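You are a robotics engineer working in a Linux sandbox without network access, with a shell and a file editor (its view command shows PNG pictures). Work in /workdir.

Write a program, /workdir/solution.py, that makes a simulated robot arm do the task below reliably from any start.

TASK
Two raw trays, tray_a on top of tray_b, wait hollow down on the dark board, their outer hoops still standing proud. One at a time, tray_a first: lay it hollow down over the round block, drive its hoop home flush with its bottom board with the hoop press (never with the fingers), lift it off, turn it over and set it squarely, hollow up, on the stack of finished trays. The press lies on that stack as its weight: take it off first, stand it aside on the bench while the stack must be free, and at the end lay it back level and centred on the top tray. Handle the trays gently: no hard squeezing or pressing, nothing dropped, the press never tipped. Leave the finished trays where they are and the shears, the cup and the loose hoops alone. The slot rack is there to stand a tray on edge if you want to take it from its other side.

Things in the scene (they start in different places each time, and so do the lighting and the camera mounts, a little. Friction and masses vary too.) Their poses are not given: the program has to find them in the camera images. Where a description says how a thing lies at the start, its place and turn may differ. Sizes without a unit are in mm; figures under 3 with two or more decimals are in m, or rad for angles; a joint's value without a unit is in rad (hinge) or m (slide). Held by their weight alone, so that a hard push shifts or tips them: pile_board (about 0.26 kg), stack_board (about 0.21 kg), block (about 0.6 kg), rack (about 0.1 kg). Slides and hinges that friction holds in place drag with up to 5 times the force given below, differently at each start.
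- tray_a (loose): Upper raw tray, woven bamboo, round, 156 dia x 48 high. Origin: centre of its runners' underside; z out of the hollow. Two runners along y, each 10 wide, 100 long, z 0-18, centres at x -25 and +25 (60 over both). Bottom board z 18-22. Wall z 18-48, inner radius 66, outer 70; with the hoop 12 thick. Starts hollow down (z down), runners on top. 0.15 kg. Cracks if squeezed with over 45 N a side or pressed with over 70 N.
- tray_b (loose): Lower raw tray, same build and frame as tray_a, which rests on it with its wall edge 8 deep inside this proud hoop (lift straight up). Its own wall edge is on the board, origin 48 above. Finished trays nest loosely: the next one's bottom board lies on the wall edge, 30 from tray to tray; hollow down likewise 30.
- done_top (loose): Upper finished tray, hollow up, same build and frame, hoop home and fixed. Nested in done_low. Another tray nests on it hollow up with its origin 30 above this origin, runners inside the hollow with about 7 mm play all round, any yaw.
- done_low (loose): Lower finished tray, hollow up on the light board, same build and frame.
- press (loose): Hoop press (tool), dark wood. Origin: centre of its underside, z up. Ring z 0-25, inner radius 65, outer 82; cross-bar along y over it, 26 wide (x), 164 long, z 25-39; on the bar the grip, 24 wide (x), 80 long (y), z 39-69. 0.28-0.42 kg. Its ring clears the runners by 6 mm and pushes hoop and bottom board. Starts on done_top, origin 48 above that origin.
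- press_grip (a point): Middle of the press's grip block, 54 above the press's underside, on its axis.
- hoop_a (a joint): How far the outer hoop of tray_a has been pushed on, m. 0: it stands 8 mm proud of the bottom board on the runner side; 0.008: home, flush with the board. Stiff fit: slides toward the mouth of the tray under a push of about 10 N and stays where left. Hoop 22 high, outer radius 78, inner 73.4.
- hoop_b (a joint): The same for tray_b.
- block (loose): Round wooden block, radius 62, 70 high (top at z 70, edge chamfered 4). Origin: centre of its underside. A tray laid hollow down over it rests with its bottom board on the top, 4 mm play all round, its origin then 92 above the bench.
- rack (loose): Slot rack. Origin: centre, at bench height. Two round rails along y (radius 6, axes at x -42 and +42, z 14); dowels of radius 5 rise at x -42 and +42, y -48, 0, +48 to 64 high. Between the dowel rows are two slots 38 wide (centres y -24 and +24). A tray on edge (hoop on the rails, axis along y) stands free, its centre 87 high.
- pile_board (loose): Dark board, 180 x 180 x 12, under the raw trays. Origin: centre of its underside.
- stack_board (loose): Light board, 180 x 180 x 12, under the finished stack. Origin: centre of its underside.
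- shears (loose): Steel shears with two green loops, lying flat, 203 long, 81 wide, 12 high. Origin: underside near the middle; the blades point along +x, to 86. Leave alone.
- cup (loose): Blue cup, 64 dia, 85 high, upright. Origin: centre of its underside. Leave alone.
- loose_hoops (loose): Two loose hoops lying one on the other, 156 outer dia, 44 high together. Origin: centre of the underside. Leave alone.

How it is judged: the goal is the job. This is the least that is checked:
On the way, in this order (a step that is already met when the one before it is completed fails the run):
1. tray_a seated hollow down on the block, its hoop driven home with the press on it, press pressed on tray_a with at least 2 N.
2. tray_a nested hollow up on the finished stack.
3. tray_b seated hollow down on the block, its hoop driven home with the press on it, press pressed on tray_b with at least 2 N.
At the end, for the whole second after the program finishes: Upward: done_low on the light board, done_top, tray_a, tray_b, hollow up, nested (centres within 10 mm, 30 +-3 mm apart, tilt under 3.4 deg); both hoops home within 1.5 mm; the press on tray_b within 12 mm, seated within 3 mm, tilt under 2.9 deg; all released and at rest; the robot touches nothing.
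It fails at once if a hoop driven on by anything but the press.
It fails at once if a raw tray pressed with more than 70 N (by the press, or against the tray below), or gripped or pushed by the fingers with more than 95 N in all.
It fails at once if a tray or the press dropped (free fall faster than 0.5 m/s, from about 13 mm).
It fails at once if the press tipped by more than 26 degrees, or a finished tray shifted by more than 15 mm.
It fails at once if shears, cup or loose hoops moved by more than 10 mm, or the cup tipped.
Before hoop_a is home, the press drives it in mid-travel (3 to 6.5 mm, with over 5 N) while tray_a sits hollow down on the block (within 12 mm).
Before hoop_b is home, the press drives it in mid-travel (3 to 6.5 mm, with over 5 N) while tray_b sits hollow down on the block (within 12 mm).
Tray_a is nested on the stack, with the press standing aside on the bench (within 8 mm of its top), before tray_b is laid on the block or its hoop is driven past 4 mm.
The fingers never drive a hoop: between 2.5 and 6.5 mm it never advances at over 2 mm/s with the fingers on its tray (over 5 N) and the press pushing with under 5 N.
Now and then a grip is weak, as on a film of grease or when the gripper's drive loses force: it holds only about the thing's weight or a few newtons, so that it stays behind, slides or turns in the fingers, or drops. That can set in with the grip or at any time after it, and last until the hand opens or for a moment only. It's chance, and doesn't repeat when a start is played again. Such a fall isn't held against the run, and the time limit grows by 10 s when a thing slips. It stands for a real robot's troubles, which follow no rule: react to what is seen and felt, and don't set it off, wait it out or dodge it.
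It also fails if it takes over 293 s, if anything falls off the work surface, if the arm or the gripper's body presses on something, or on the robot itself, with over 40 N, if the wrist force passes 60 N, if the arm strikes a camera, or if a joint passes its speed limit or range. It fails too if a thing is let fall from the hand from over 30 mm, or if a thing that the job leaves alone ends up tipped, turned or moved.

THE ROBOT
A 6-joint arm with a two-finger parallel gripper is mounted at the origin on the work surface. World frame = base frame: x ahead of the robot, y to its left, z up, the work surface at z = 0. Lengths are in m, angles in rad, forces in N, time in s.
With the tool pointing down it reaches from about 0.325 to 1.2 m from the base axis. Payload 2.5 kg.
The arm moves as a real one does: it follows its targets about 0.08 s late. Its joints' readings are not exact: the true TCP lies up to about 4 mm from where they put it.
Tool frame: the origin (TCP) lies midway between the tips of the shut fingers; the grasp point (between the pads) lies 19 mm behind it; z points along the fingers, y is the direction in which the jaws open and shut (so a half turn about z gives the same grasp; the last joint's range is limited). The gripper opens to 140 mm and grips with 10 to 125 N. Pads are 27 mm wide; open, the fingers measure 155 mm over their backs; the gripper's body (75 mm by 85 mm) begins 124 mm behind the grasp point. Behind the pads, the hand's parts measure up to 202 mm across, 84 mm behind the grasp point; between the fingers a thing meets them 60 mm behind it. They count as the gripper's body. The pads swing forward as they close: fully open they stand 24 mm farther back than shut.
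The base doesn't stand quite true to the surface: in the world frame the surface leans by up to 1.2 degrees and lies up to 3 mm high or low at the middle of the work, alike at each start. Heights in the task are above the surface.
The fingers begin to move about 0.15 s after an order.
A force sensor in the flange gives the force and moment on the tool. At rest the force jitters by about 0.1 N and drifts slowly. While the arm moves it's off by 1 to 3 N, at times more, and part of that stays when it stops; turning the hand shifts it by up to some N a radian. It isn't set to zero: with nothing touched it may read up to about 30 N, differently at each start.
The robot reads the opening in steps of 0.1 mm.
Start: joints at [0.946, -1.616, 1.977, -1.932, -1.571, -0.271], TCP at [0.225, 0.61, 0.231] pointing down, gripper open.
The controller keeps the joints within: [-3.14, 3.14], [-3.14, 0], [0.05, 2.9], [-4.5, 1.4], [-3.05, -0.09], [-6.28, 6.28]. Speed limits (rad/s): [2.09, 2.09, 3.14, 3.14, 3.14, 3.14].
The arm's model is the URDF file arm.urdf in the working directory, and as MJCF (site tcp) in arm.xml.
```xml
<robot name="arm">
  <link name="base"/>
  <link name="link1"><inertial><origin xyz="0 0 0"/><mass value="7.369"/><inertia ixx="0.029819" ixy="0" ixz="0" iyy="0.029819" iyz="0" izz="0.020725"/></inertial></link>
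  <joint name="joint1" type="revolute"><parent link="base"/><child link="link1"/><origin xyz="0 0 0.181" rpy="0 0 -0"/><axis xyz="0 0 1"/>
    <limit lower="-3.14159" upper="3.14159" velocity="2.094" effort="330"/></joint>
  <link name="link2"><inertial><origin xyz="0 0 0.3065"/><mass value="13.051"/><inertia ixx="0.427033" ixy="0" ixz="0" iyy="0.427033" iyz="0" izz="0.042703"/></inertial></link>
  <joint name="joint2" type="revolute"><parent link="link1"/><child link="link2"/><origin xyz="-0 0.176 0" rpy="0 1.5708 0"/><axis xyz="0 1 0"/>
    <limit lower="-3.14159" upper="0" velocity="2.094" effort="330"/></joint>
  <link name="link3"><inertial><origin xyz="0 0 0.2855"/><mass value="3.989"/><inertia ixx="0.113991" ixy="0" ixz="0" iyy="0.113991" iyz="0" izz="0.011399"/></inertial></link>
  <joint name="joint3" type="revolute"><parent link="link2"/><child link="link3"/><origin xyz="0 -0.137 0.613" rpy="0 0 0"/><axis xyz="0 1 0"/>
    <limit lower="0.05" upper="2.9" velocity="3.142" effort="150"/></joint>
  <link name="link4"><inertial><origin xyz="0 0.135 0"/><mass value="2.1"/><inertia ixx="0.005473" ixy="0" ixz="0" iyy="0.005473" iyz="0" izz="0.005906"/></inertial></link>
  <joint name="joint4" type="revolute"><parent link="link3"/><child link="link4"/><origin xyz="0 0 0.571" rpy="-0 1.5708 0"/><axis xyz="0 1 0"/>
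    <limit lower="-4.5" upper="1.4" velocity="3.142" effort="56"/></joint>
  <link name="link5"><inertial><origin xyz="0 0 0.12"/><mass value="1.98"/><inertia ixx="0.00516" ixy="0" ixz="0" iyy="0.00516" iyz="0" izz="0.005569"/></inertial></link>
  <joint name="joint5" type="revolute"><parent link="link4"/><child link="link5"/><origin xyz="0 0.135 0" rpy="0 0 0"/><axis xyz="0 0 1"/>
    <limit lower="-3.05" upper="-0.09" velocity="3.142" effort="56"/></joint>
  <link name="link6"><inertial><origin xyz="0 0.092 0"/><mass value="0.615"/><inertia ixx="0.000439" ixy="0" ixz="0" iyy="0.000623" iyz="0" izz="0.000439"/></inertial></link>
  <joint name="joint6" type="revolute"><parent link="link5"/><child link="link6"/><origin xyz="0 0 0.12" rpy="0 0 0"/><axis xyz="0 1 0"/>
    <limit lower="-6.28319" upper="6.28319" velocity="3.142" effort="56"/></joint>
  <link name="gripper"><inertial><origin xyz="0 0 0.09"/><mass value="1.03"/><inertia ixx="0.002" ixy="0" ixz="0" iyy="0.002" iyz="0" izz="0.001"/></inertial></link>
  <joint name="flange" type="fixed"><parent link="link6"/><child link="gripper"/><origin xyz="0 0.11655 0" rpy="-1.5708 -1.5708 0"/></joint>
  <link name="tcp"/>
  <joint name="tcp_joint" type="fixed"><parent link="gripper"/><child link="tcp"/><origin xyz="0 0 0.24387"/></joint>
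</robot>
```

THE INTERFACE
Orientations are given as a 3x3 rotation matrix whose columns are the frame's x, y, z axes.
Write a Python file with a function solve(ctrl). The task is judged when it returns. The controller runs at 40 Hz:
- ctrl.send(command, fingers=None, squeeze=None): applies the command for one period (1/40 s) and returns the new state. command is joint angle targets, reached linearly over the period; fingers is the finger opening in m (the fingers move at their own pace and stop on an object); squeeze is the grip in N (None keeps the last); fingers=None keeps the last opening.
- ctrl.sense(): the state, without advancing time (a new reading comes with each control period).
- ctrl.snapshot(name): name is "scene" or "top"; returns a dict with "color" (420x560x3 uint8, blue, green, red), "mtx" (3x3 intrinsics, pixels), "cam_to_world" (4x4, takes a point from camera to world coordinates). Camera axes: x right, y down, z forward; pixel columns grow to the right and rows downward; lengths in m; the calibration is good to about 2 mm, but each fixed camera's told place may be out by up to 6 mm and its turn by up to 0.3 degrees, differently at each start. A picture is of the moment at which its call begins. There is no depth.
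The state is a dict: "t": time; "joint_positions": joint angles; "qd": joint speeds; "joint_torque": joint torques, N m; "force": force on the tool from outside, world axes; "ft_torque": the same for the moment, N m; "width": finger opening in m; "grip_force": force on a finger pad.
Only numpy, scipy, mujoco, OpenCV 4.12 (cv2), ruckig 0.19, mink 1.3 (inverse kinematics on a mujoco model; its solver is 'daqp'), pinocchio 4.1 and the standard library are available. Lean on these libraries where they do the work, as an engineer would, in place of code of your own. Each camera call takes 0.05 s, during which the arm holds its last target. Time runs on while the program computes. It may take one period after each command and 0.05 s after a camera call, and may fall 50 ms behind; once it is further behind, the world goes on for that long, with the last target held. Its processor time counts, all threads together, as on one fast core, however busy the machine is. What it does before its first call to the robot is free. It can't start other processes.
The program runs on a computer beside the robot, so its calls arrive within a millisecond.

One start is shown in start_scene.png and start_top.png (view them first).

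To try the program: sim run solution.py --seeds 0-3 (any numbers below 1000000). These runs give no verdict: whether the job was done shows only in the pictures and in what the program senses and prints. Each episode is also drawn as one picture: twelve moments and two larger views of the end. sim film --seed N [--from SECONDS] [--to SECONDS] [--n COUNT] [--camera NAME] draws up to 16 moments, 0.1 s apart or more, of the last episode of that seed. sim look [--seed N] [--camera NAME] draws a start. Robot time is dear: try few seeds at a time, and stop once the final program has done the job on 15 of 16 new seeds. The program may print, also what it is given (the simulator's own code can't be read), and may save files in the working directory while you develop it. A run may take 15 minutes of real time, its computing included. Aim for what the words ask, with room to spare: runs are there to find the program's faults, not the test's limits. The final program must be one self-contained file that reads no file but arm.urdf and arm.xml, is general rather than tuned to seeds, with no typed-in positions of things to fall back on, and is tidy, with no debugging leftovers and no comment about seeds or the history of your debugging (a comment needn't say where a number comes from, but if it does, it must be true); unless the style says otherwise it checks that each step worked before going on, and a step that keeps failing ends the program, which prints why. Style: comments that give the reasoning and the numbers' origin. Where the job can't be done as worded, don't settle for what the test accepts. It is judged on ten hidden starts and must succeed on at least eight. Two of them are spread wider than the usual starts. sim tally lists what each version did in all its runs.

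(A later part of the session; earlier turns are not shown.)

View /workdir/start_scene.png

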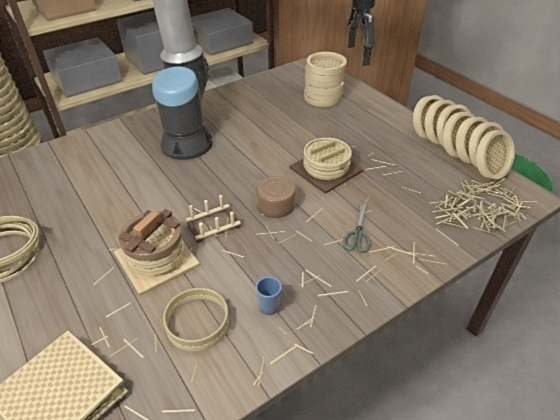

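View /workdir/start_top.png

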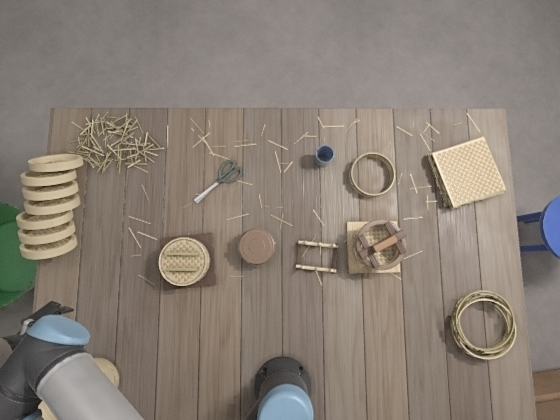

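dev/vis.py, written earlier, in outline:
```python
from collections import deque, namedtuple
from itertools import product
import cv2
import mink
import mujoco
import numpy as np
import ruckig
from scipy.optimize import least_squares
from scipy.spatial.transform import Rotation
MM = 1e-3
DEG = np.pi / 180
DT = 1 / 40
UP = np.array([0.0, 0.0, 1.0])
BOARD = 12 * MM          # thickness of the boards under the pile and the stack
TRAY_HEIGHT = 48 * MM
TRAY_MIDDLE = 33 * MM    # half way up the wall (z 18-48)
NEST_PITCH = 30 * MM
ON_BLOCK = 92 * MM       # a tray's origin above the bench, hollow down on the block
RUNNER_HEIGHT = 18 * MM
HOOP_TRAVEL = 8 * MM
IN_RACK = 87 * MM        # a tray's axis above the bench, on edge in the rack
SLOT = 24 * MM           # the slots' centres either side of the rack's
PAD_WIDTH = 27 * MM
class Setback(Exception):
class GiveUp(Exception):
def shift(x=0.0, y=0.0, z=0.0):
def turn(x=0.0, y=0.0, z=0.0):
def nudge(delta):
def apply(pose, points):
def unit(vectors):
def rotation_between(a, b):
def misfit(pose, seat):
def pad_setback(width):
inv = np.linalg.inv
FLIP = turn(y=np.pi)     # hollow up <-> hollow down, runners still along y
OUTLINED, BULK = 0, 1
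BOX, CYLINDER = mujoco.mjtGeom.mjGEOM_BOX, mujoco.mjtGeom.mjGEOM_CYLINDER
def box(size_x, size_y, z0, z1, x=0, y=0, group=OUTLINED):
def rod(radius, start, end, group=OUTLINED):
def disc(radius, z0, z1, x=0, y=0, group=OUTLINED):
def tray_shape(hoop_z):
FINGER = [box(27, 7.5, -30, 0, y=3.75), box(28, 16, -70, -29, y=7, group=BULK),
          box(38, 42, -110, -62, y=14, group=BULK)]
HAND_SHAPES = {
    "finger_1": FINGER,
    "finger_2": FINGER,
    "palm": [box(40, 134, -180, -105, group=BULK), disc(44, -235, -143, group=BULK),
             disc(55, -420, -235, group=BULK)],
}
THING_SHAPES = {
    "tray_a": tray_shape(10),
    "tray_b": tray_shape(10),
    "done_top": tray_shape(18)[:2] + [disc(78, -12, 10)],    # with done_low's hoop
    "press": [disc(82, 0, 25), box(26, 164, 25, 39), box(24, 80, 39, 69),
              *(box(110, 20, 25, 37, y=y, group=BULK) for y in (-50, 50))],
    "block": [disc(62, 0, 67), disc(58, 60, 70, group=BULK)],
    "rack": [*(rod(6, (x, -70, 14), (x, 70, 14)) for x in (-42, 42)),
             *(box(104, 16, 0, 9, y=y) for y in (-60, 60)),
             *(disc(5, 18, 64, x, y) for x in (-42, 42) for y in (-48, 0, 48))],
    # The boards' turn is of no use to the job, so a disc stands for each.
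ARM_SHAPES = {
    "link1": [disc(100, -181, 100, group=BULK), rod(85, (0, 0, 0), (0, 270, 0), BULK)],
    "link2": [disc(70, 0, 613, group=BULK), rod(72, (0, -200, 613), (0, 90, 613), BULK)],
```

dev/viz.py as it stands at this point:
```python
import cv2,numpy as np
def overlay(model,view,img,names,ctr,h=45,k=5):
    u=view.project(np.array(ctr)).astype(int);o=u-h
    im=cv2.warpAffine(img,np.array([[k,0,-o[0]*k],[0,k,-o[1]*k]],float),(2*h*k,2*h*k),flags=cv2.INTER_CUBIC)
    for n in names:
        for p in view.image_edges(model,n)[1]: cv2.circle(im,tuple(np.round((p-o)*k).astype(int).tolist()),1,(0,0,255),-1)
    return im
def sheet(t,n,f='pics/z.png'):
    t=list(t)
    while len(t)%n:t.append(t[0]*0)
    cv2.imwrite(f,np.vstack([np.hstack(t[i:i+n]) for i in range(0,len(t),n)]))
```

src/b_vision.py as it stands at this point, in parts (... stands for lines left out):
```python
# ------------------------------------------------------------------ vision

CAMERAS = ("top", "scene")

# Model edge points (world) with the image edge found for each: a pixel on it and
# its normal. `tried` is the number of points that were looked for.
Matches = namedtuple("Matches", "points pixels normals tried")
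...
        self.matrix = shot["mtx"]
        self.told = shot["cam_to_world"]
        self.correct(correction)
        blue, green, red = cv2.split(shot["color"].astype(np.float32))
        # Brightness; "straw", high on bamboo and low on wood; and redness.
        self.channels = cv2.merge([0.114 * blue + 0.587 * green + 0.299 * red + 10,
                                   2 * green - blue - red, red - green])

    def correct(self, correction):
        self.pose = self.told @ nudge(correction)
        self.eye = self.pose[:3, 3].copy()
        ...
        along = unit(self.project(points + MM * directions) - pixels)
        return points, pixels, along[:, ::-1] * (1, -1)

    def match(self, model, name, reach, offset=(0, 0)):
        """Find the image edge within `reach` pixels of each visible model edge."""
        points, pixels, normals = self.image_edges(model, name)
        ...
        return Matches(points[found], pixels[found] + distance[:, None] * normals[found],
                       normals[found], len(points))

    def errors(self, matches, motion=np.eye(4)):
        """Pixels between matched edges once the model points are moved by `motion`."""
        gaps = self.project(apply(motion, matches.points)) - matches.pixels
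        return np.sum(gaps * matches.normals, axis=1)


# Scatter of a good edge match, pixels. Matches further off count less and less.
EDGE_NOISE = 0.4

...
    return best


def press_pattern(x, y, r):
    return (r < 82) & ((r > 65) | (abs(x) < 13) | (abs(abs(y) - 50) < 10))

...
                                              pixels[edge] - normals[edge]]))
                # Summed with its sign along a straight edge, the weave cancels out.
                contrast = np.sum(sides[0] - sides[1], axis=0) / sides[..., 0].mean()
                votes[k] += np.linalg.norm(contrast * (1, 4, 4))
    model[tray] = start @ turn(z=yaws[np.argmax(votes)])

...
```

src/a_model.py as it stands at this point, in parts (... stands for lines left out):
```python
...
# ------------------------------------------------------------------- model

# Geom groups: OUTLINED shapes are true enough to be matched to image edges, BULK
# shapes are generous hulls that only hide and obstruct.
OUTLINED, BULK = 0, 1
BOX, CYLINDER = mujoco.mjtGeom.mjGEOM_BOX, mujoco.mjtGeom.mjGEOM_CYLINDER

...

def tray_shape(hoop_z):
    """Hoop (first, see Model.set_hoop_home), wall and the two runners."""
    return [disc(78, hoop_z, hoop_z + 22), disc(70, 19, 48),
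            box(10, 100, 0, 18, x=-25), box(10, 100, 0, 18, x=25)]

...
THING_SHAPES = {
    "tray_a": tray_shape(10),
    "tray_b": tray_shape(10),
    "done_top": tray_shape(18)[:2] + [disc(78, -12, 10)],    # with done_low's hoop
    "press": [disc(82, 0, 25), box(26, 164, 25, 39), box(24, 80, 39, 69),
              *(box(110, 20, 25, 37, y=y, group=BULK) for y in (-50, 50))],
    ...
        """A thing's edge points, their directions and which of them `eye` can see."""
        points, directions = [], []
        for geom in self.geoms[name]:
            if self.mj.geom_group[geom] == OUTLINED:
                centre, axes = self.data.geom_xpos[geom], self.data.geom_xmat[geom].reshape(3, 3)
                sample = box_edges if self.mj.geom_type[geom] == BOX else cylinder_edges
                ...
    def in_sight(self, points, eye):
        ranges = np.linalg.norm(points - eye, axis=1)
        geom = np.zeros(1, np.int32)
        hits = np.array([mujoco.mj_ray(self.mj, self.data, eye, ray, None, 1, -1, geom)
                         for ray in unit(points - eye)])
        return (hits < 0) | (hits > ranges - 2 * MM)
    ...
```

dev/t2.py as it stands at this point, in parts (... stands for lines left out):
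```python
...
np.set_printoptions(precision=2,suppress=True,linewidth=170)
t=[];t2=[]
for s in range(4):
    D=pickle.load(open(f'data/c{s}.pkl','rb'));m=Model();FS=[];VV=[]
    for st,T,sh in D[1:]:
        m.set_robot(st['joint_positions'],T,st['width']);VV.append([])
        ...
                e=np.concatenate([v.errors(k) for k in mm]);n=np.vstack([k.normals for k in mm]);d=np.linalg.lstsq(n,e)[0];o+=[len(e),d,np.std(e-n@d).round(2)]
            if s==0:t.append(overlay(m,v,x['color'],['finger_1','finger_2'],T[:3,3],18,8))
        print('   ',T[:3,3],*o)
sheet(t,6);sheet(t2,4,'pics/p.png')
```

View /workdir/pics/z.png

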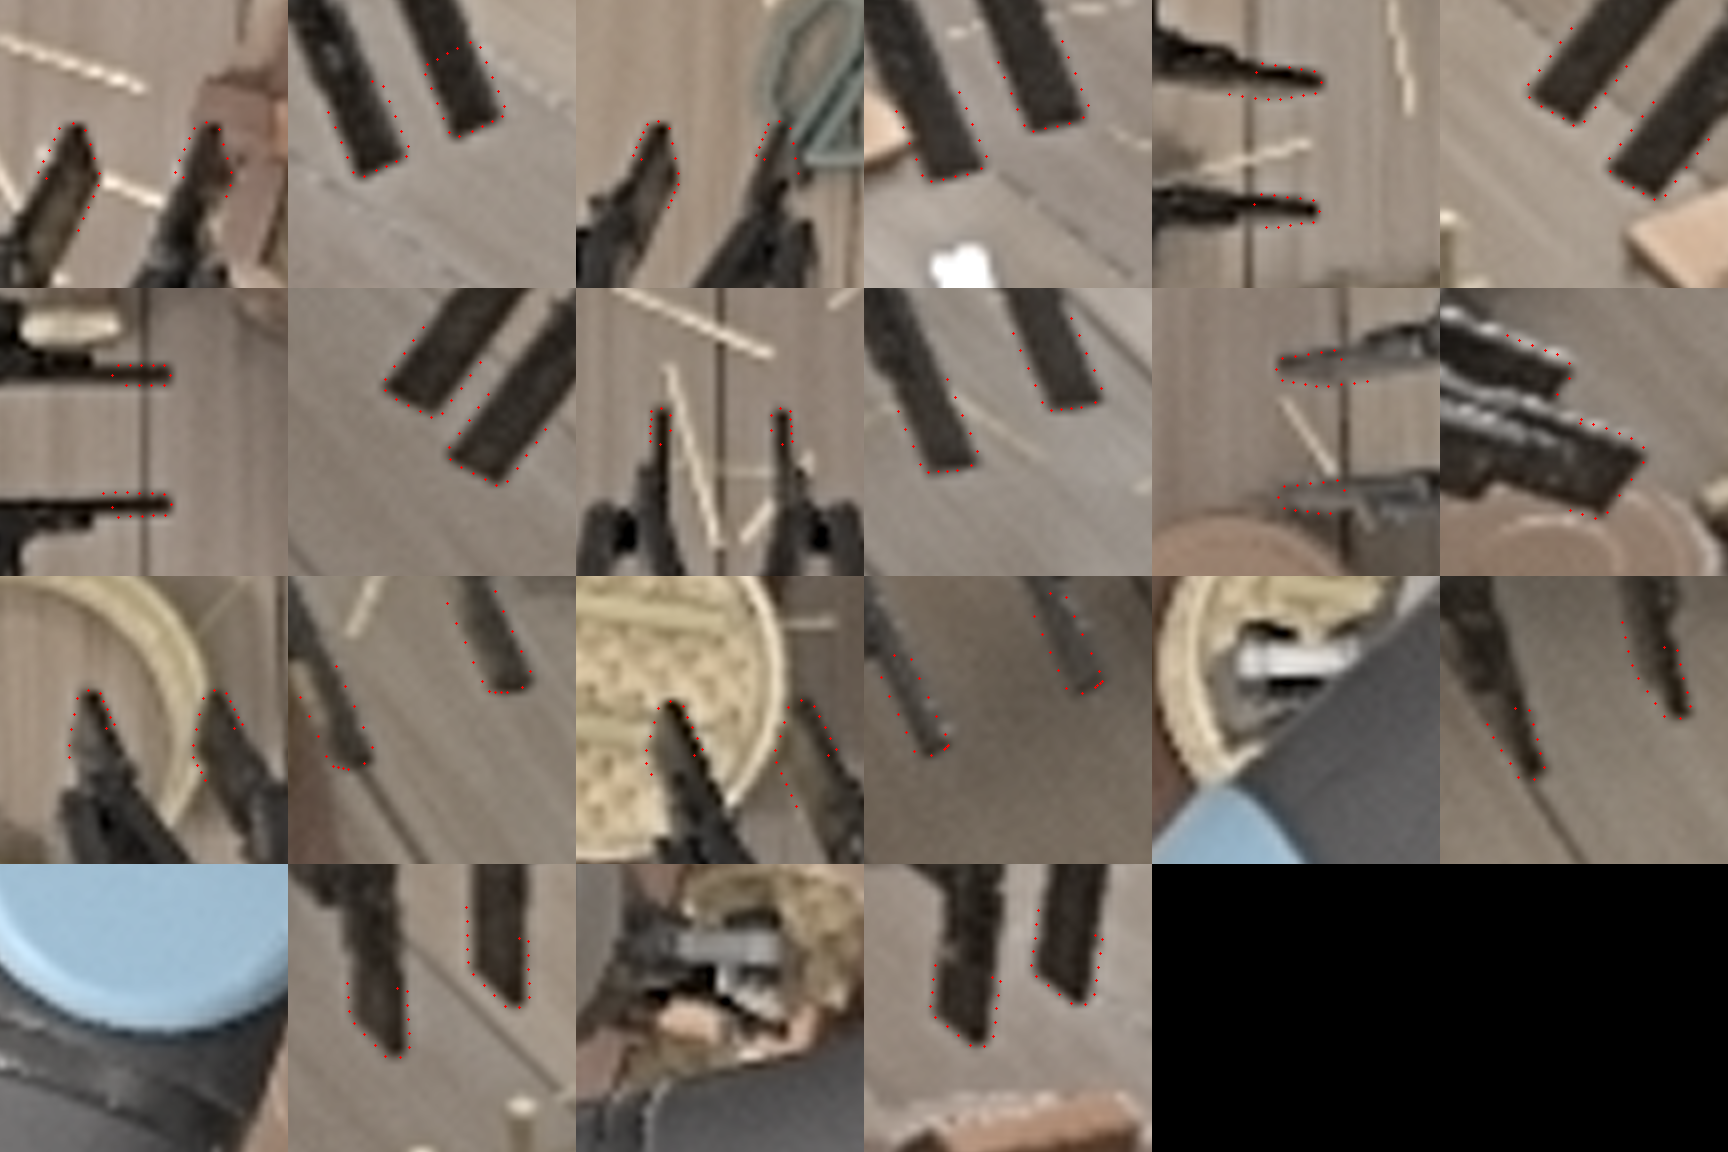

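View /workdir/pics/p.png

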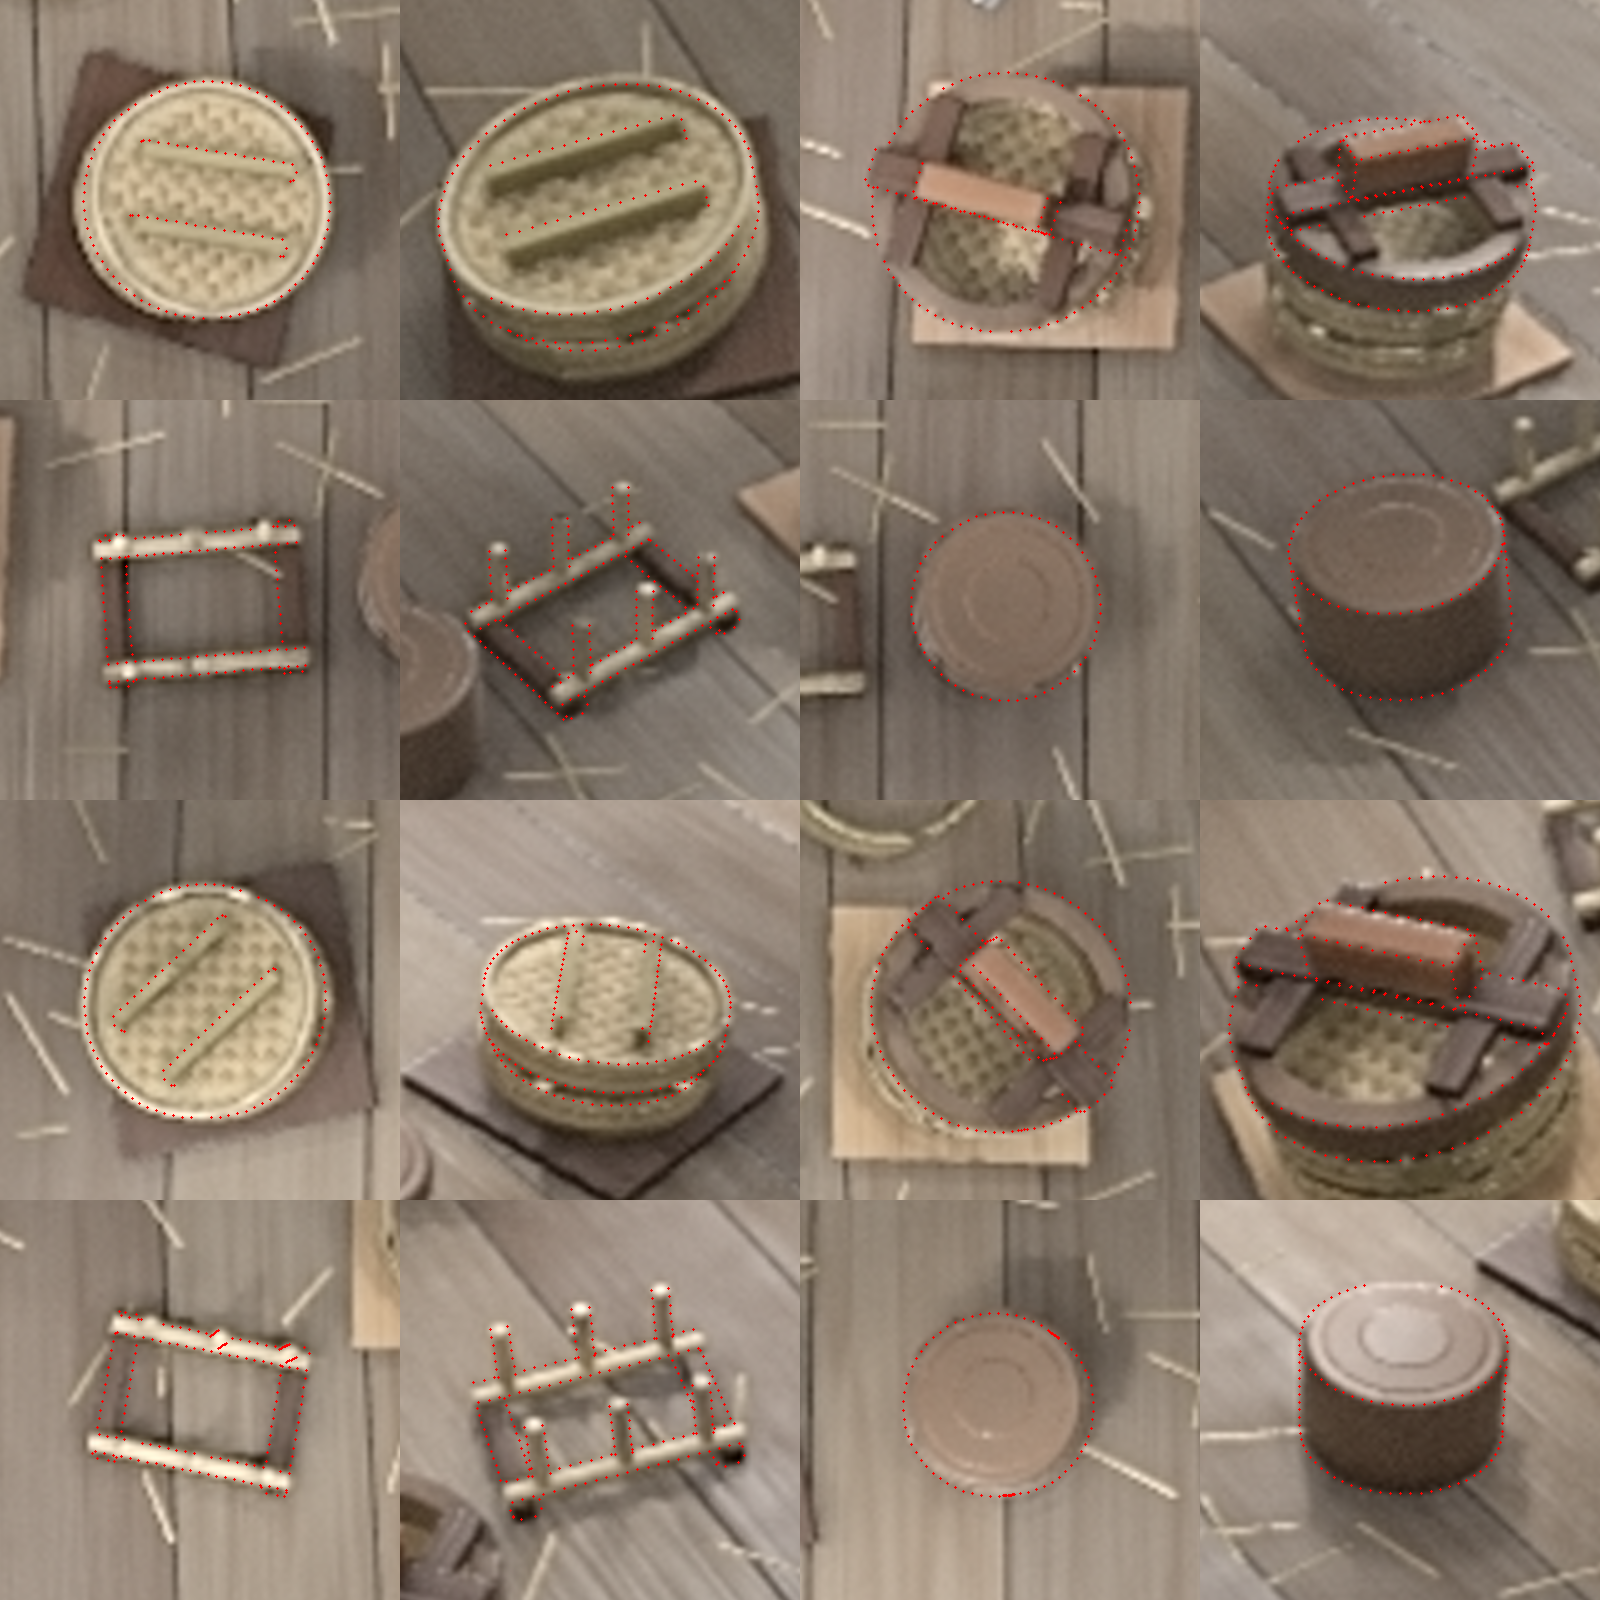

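```bash
cd /workdir; python3 - <<'E'
p='src/b_vision.py';s=open(p).read()
a=s.index("        blue, green, red = cv2.split");b=s.index("    def correct(")
s=s[:a]+'''        # The gamma is undone, or edges would seem to lie too far on their dark side.
        light = ((shot["color"].astype(np.float32) + 10) / 255) ** GAM
        blue, green, red = cv2.split(cv2.GaussianBlur(light, (0, 0), BLUR))
        # Brightness; "straw", high on bamboo and low on wood; and redness.
        self.channels = cv2.merge([0.114 * blue + 0.587 * green + 0.299 * red,
                                   (2 * green - blue - red) / GAM, (red - green) / GAM])

'''+s[b:]
s=s.replace('CAMERAS = ("top", "scene")','CAMERAS = ("top", "scene")\nimport os;GAM=float(os.environ.get("GAM",2));BLUR=float(os.environ.get("BLUR",.6))')
a=s.index("    def match(self");b=s.index("    def errors(")
s=s[:a]+'''    def scan(self, model, name, reach, offset=(0, 0)):
        """Edge strength on a line of +-`reach` pixels across each visible model edge."""
        points, pixels, normals = self.image_edges(model, name)
        across = np.arange(-reach - 2 * SCAN_STEP, reach + 2.5 * SCAN_STEP, SCAN_STEP)
        edges = Matches(points, pixels + offset, normals, len(points))
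        if not len(points):
            return edges, np.zeros((0, len(across) - 4))
        line = edges.pixels[:, None] + across[:, None] * normals[:, None]
        along = normals[:, None, ::-1] * (1, -1)
        # Averaging along the edge dulls the weave and the grain.
        values = np.mean([self.sample(line + k * along) for k in (-1.5, 0, 1.5)], axis=0)
        brightness = cv2.blur(values[..., 0], (13, 1))[:, 2:-2, None]
        slope = (values[:, 4:] - values[:, :-4]) / brightness
        return edges, np.linalg.norm(slope * CHANNEL_WEIGHTS, axis=2)

    def match(self, model, name, reach=1.5, offset=(0, 0)):
        """Find the image edge within `reach` pixels of each visible model edge."""
        edges, strength = self.scan(model, name, reach + SCAN_STEP, offset)
        before, here, after = strength[:, :-2], strength[:, 1:-1], strength[:, 2:]
        across = np.linspace(-reach, reach, here.shape[1])
        peaks = (here > before) & (here >= after) & (here > FAINT_EDGE)
        best = np.argmax(peaks * here * np.exp(-(across / reach) ** 2), axis=1)
        found = peaks.any(axis=1)
        a, b, c = (s[found, best[found]] for s in (before, here, after))
        distance = across[best[found]] + SCAN_STEP * (a - c) / (2 * (a - 2 * b + c) - 1e-9)
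        normals = edges.normals[found]
        return Matches(edges.points[found], edges.pixels[found] + distance[:, None] * normals,
                       normals, edges.tried)

'''+s[b:]
a=s.index("# Scatter of a good edge");b=s.index("def press_pattern")
s=s[:a]+'''def fit_edges(model, views, name, guess, spread, pivot=None):
    """Fit a thing's pose to the image edges, starting from `guess`.

    `spread` says how far it may plausibly have shifted along and turned about the
    axes of `pivot` (by default its own); that settles what the views leave open.
    A random search comes first, since sliding downhill from the guess would catch
    on a neighbour's stronger edge; reweighted Gauss-Newton steps then finish.
    """
    pivot = guess if pivot is None else pivot
    unpivot, spread = inv(pivot), np.asarray(spread)

    def motion(x):
        return pivot @ nudge(x * spread) @ unpivot

    def linearise(x, matches):
        undo = inv(motion(x))
        errors, *probes = (
            np.concatenate([view.errors(m, motion(x + dx) @ undo)
                            for view, m in zip(views, matches)])
            for dx in 1e-3 * np.eye(7, 6, -1))
        return errors, (np.array(probes) - errors).T / 1e-3

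    model[name] = guess
    x, reach = np.zeros(6), 7
    edges, strength = zip(*(view.scan(model, name, reach) for view in views))
    _, jacobian = linearise(x, edges)
    reward = np.vstack(strength)
    reward /= reward + 2 * FAINT_EDGE    # many faint edges outvote a few bold ones
    random, scatter = np.random.default_rng(0), np.eye(6)
    for _ in range(6):
        trials = random.multivariate_normal(x, scatter, 400, method="cholesky")
        columns = np.rint((trials @ jacobian.T + reach) / SCAN_STEP).astype(int)
        scores = reward[np.arange(len(reward)), columns.clip(0, reward.shape[1] - 1)].sum(axis=1)
        elite = trials[np.argsort(0.5 * np.sum(trials ** 2, axis=1) - scores)[:25]]
        x, scatter = elite.mean(axis=0), np.cov(elite.T) + 1e-4 * np.eye(6)

    for _ in range(2):
        model[name] = motion(x) @ guess
        matches = [view.match(model, name) for view in views]
        errors, jacobian = linearise(x, matches)
        left = errors
        for _ in range(3):
            weighted = jacobian.T / (EDGE_NOISE ** 2 + left ** 2)
            change = -np.linalg.solve(weighted @ jacobian + np.eye(6), weighted @ errors + x)
            left = errors + jacobian @ change
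        x += change
    model[name] = motion(x) @ guess
    tried = max(sum(m.tried for m in matches), 30)
    return Fit(model[name], np.sum(np.abs(left) < 1.5 * EDGE_NOISE) / tried)


def best_fit(model, views, name, guesses, spread, pivot=None):
    best = max((fit_edges(model, views, name, guess, spread, pivot) for guess in guesses),
               key=lambda fit: fit.support)
    model[name] = best.pose
    return best


'''+s[b:]
s=s.replace("# Model edge points (world)",'''SCAN_STEP = 0.25    # pixels
EDGE_NOISE = 0.4    # scatter of a good edge match, pixels; worse ones count less and less
FAINT_EDGE = 0.05   # relative change per pixel, just over that of the bench's grain
CHANNEL_WEIGHTS = np.float32([1 / GAM, 4, 4])    # colour is blurred, so its slopes count more

# Model edge points (world)''').replace("contrast * (1, 4, 4)","contrast * CHANNEL_WEIGHTS")
open(p,'w').write(s)
p='src/a_model.py';s=open(p).read()
s=s.replace('''shapes are generous hulls that only hide and obstruct.
OUTLINED, BULK = 0, 1''','''shapes are generous hulls that only hide and obstruct, and a HOOP is outlined but
# hides nothing, being open in the middle.
OUTLINED, BULK, HOOP = 0, 1, 2
OPAQUE = np.uint8([1, 1, 0, 0, 0, 0])''')
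s=s.replace("return [disc(78, hoop_z, hoop_z + 22), disc(70, 19, 48),","return [disc(78, hoop_z, hoop_z + 22, group=HOOP), disc(77, 18, 32, group=BULK),\n            disc(70, 22, 48),")
s=s.replace("geom_group[geom] == OUTLINED","geom_group[geom] != BULK").replace("eye, ray, None, 1","eye, ray, OPAQUE, 1").replace("tray_shape(18)[:2]","tray_shape(18)[:3]")
open(p,'w').write(s)
E
cat src/a_model.py src/b_vision.py > dev/vis.py; cat > dev/t2.py <<'E'
import sys,pickle,time;sys.path.insert(0,'dev')
from vis import *;from viz import *
np.set_printoptions(precision=1,suppress=True,linewidth=190)
t2=[];verbose=len(sys.argv)>1
for s in range(4):
    D=pickle.load(open(f'data/c{s}.pkl','rb'));m=Model();FS=[];VV=[]
    for st,T,sh in D[1:]:
        m.set_robot(st['joint_positions'],T,st['width']);VV.append([])
        for c,x in zip(CAMERAS,sh):
            v=View(x,np.zeros(6));mm=match_fingers(m,v);FS+=[(c,v,k) for k in mm];VV[-1].append((v,mm))
    cor=adjust(m,FS,[])
    st,T,sh=D[0];m.set_robot(st['joint_positions'],T,st['width'])
    V=[View(x,cor[c]) for c,x in zip(CAMERAS,sh)];found=[]
    for n,(h,T) in AT_START.items():
        m[n]=find_roughly(m,V[0],n,h,2,found)[0]@T;found.append(n)
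    N=('tray_a','press','rack','block')
    for k in range(2):
        for n in N:
            f=fit_edges(m,V,n,m[n],standing(.004,.05))
            if n=='tray_a':align_runners(m,V,n);f=fit_edges(m,V,n,m[n],standing(.004,.05))
        cor=adjust(m,FS,[(c,v,v.match(m,n,2-.5*k),n) for n in N for c,v in zip(CAMERAS,V)])
    print(s,[cor[c]*1e3 for c in CAMERAS],'bench',m.bench[2]*1e3)
    for n in N:
        print(' ',n,m[n][:3,3]*1e3,end=' ');P=m[n]
        for v in V:print((fit_edges(m,[v],n,P,standing(.005,.1)).pose-P)[:2,3]*1e3,end=' ')
        f=fit_edges(m,V,n,P,(.004,.004,.004,.05,.05,.05));print('free',(f.pose-P)[:3,3]*1e3,rotation_between(P,f.pose)/DEG,round(f.support,2))
        m[n]=P
        if s<2:t2+=[overlay(m,v,x['color'],[n],m[n][:3,3]+[0,0,.02 if n!='tray_a' else -.02],38,6) for v,x in zip(V,sh)]
    o=[[],[]];sd=[]
    for (st,T,sh),vv in zip(D[1:],VV):
        for i,(v,mm) in enumerate(vv):
            if mm:
                e=np.concatenate([v.errors(k) for k in mm]);n=np.vstack([k.normals for k in mm]);d=np.linalg.lstsq(n,e)[0];o[i]+=[d];sd+=[np.std(e-n@d)]
    print('  ',*o[0]);print('  ',*o[1],np.median(sd).round(2))
sheet(t2,4,'pics/p.png')
E
export OMP_NUM_THREADS=1; for g in 1 2.2; do echo GAM $g; GAM=$g python3 dev/t2.py; done
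```

View /workdir/pics/p.png

```text
GAM 1
0 [array([ 5.5,  0.5, -1.9, -1.6, -2.9, -2.8]), array([ 0.8, -3.2, -1.5, -9.4,  0.7, -1.5])] bench [   4.3   -8.7 1000.    -3.7]
  tray_a [ 536.6 -373.9   93.4] [ 0.3 -0.5] [0.3 0.3] free [ 0.   0.  -0.1] [ 0.3  0.5 -0.1] 0.69
  press [505.3 318.1  83.6] [-0.2 -0.1] [-0.1  0.4] free [ 0.3 -0.1 -0.2] [-0.4 -0.2  0.2] 0.65
  rack [463.9  85.6  -3. ] [ 0.1 -0.2] [-0.2  0.2] free [0.2 0.3 0.5] [ 0.6 -0.3 -0.2] 0.81
  block [477.2 -83.   -0.9] [ 1.4 -0.3] [0.1 0.8] free [3.1 0.5 0. ] [-0.5 -3.   0. ] 0.71
   [ 0.1 -0.5] [ 0.2 -0.6] [0.4 0.4] [0.2 0.1] [-0.  -0.5] [-5.5  1.7] [-0.2 -0.4] [-0.2  0.4]
   [-0.4 -0.3] [-0.6 -0.1] [-0.6  0.1] [-0.6  0.1] [-0.4 -0. ] [ 0.7 -1.1] [-0.2  0.1] [-0.2 -0. ] [-0.1  0.8] [-0.4  0.9] [-0.4  0.9] 0.54
1 [array([ 2.7, -3.4, -2.8,  2.8,  5.7,  2.3]), array([ 2.8, -8.8, -5.9, -5.8, -3.1,  0.8])] bench [   7.    -4.3 1000.    -4.4]
  tray_a [521.2 374.8  86.2] [-1.7  2.8] [-0.   0.2] free [-0.4  1.  -0.4] [0.2 0.6 0.1] 0.72
  press [ 552.6 -362.7   92.6] [ 0.7 -1.5] [-0.4 -0. ] free [ 1.2 -1.1 -0.2] [-0.8 -1.1  0.4] 0.62
  rack [ 426.1 -160.7    0.4] [-0.2 -0.8] [-0.6  0.5] free [-0.3 -0.6  0.7] [-0.8  1.   0.1] 0.7
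  block [540.6 141.3  -0.9] [1.1 0.8] [-1.1  0.3] free [ 2.5 -0.9 -4. ] [-1.6 -4.   0. ] 0.69
   [ 0.1 -0.7] [ 0.  -0.6] [0.7 0.4] [0.7 0.2] [-0.  -0.4] [-6.9  2.1] [-0.  -0.9] [-0.  -0.6]
   [ 0.5 -0.3] [ 0.3 -0.1] [0.4 0.4] [0.8 0.5] [-0.7 -0.1] [ 1.3 -1.3] [-0.6 -0.3] [-0.  -0.1] [0.2 1.2] [0.2 1. ] [0.4 0.6] 0.54
2 [array([ 4.2,  0.1,  2.4, -3.9, -1.5, -1.9]), array([-2.8, -1.9, -3.1, -3.7, -1.5,  2.7])] bench [  8.  -12.6 999.9  -5.5]
  tray_a [ 503.2 -351.6   94.1] [-0.3  0.7] [ 0.6 -0. ] free [ 0.1  0.4 -0.8] [-0.6  0.8  0.1] 0.67
  press [463.7 302.5  83. ] [0.1 0.3] [-0.8 -0.5] free [ 0.1  0.  -1.1] [-0.5 -0.7  0.1] 0.69
  rack [ 446.5 -128.8    1.5] [ 0.3 -0.4] [-0.4  0.3] free [ 0.4 -0.1  0.8] [ 0.  -0.3  0.1] 0.74
  block [457.   44.2  -2. ] [ 1.3 -0.2] [-1.5  0.6] free [ 2.4 -2.1  1.2] [-1.8 -1.7  0. ] 0.69
   [-0.4 -0.8] [-0.2 -0.8] [0.9 0.4] [2.8 0.3] [-0.1 -0.3] [-7.7  0.6] [-0.  -0.6] [-0.4  0.2]
   [-0.  0.] [-0.1 -0. ] [ 0.3 -0.1] [0.1 0. ] [ 0.3 -0.1] [ 1.6 -1.1] [0.2 0. ] [ 0.  -0.3] [0.2 0.6] [0.4 0.9] [0.7 0.7] 0.59
3 [array([-2.8, -0.1,  1.5,  0.8,  0.6,  0.6]), array([ 0.5,  0. , -0.4,  1.3,  0.6,  0.1])] bench [ 19.4  -4.8 999.8  -9.3]
  tray_a [423.3 294.1  85.7] [-0.1  0.6] [ 0.7 -1.4] free [ 0.5  0.2 -1.5] [ 0.3  1.5 -0.1] 0.76
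  press [ 424.8 -306.5   90.4] [-0.  -0.7] [1.  3.9] free [-0.9 -1.   0.8] [-2.6  1.5 -0.3] 0.61
  rack [446.5  95.1  -1.7] [-0.1 -1.5] [-0.1  0.7] free [-0.  -0.1  0.2] [-0.1  0.3  0. ] 0.71
  block [492.2 -99.7   1.1] [ 0.2 -0.2] [-1.1  1. ] free [ 1.1 -1.  -0.7] [-1.9 -1.7 -0. ] 0.79
   [-0.3 -0.9] [-0.2 -1.2] [0.8 0.4] [ 0.3 -0.1] [-0.3 -0.2] [-0.8  0.5] [-0.1 -0.6] [-0.1  0.1]
   [ 3.2 -1.5] [-0.4  0. ] [-0.1 -0.1] [-0.3 -0.1] [-0.9  0.1] [ 0.6 -0.9] [4.  7.5] [3.9 6.7] [1.3 7.4] [-0.2  0.8] [0.2 0.2] 0.48
GAM 2.2
0 [array([ 5.6,  0.3, -1.3, -1.8, -2.8, -3.5]), array([-0.1, -3.1, -0.8, -9.4,  1.5, -0.8])] bench [  6.6 -12.  999.9  -4.7]
  tray_a [ 537.5 -373.7   94.7] [-0.4 -0.1] [0.3 0.3] free [-0.4 -0.1 -0.5] [0.6 0.5 0.2] 0.67
  press [504.9 318.   82.8] [-0.4 -0.5] [0.1 0.5] free [ 0.2 -0.3 -0. ] [-0.4  0.1  0.6] 0.64
  rack [463.7  86.2  -3.4] [0.1 0.7] [-0.1 -0.2] free [0.2 0.4 0.4] [ 0.8 -0.3 -0.3] 0.79
  block [477.4 -82.5  -0.6] [-1.9 -1.8] [-0.3  0.9] free [ 4.7  0.4 -2.3] [-0.3 -4.9  0.1] 0.71
   [ 0.1 -0.6] [ 0.1 -0.7] [6.9 1.3] [0.  0.1] [ 0.  -0.4] [-5.6  1.7] [-0.2 -0.6] [-0.1  0.4]
   [-0.4 -0.1] [-0.5 -0.2] [-0.6  0. ] [-0.6  0.1] [-0.4 -0.1] [ 0.7 -0.8] [-0.1  0.2] [-0.3  0.1] [-0.2  0.9] [-0.3  1.1] [-0.5  0.8] 0.56
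1 [array([ 3. , -4. , -3. ,  2.2,  5.3,  3.1]), array([ 2.6, -8.3, -5.1, -5.2, -2.7,  1.4])] bench [   2.2   -4.5 1000.    -1.8]
  tray_a [521.5 375.   86.4] [-1.9  3. ] [-0.2 -0.2] free [-0.5  0.8 -0.3] [ 0.2  0.3 -0. ] 0.71
  press [ 551.6 -362.2   92.4] [ 1.4 -2. ] [-0.4 -0. ] free [ 1.8 -1.3  0.3] [-1.  -1.3  0.8] 0.6
  rack [ 425.6 -160.5    0.8] [-0.1 -0.6] [-0.5  0.7] free [-0.2 -0.5  0.5] [-1.   0.7  0.1] 0.72
  block [540.2 141.9  -0.9] [1.4 0.8] [-1.5  0.4] free [ 2.8 -0.7 -4.2] [-0.9 -4.6  0. ] 0.62
   [ 0.2 -0.6] [ 0.1 -0.7] [0.2 0.3] [0.8 0.1] [ 0.  -0.4] [-6.8  2. ] [-0.  -1.1] [ 0.1 -0.6]
   [ 0.4 -0.5] [ 0.3 -0.1] [0.2 0.2] [0.7 0.4] [-0.7 -0. ] [ 1.2 -1.1] [-0.6 -0.2] [-0.2  0. ] [1.4 6.9] [-0.2  0.7] [0.2 0.5] 0.54
2 [array([ 5.3,  0.6,  2.5, -3.4, -2.5, -1.6]), array([-0.3, -2.7, -2.7, -4.4, -3.1,  2.7])] bench [  0.3 -12.  999.9  -2. ]
  tray_a [ 503.3 -351.1   93.4] [ 4.2 -2.7] [0.5 0.1] free [-0.   0.3 -0.6] [-0.4  0.5 -0.1] 0.66
  press [463.3 302.7  83.2] [0.1 0.2] [-0.5 -0.4] free [ 0.2  0.3 -2.3] [-0.7 -1.3  0.3] 0.66
  rack [ 446.4 -128.2    1.3] [ 0.3 -0.4] [-0.5  0.1] free [0.6 0.  0.8] [ 0.  -0.8  0.1] 0.75
  block [455.5  45.3  -2.3] [2.8 0.5] [-0.7 -1. ] free [ 1.4 -2.2 -1.9] [-2.3 -2.2  0. ] 0.65
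   [-0.3 -1. ] [-0.1 -0.8] [0.8 0.4] [6.1 0.2] [-0.1 -0.5] [-7.7  0.7] [ 0.  -0.6] [-0.3  0.2]
   [-0.  -0.1] [ 0.6 -0.2] [ 0.2 -0.1] [0. 0.] [0. 0.] [ 1.3 -1.1] [-0.3  0.1] [-0.2 -0.2] [0.2 1. ] [0.3 0.9] [0.7 0.9] 0.59
3 [array([-2.4, -1.6,  2. , -0.6,  0.3,  1. ]), array([ 1.5, -1.2, -1.5,  0.2, -0.1, -1. ])] bench [ 12.3  -4.9 999.9  -6.8]
  tray_a [423.4 294.4  84.9] [-0.2  0.6] [ 1.  -1.8] free [ 0.3  0.2 -1.2] [ 0.2  1.3 -0.3] 0.75
  press [ 422.7 -304.1   89.9] [ 1.5 -3.3] [-1.5  0.9] free [0.9 1.3 0.3] [ 1.7 -1.1 -1.5] 0.52
  rack [446.   95.2  -2.5] [-0.1 -1. ] [-0.1  0.6] free [ 0.1 -0.1  0.2] [-0.1  0.   0. ] 0.73
  block [491.4 -99.6   0.1] [ 0.2 -0.4] [-1.4  1.1] free [ 1.8 -0.8 -1. ] [-1.9 -2.5 -0. ] 0.79
   [-0.3 -0.9] [-0.2 -1.3] [8.  1.5] [ 1.2 -0.1] [-0.3 -0.3] [-0.5  0.5] [-0.1 -1. ] [-0.1  0.1]
   [ 3.2 -1.5] [-0.5  0. ] [-0.1 -0.1] [-0.2 -0.2] [-1.1  0.1] [ 0.5 -0.8] [3.9 7.6] [4.1 6.6] [1.2 6.9] [-0.1  0.8] [0.5 0.8] 0.52
```

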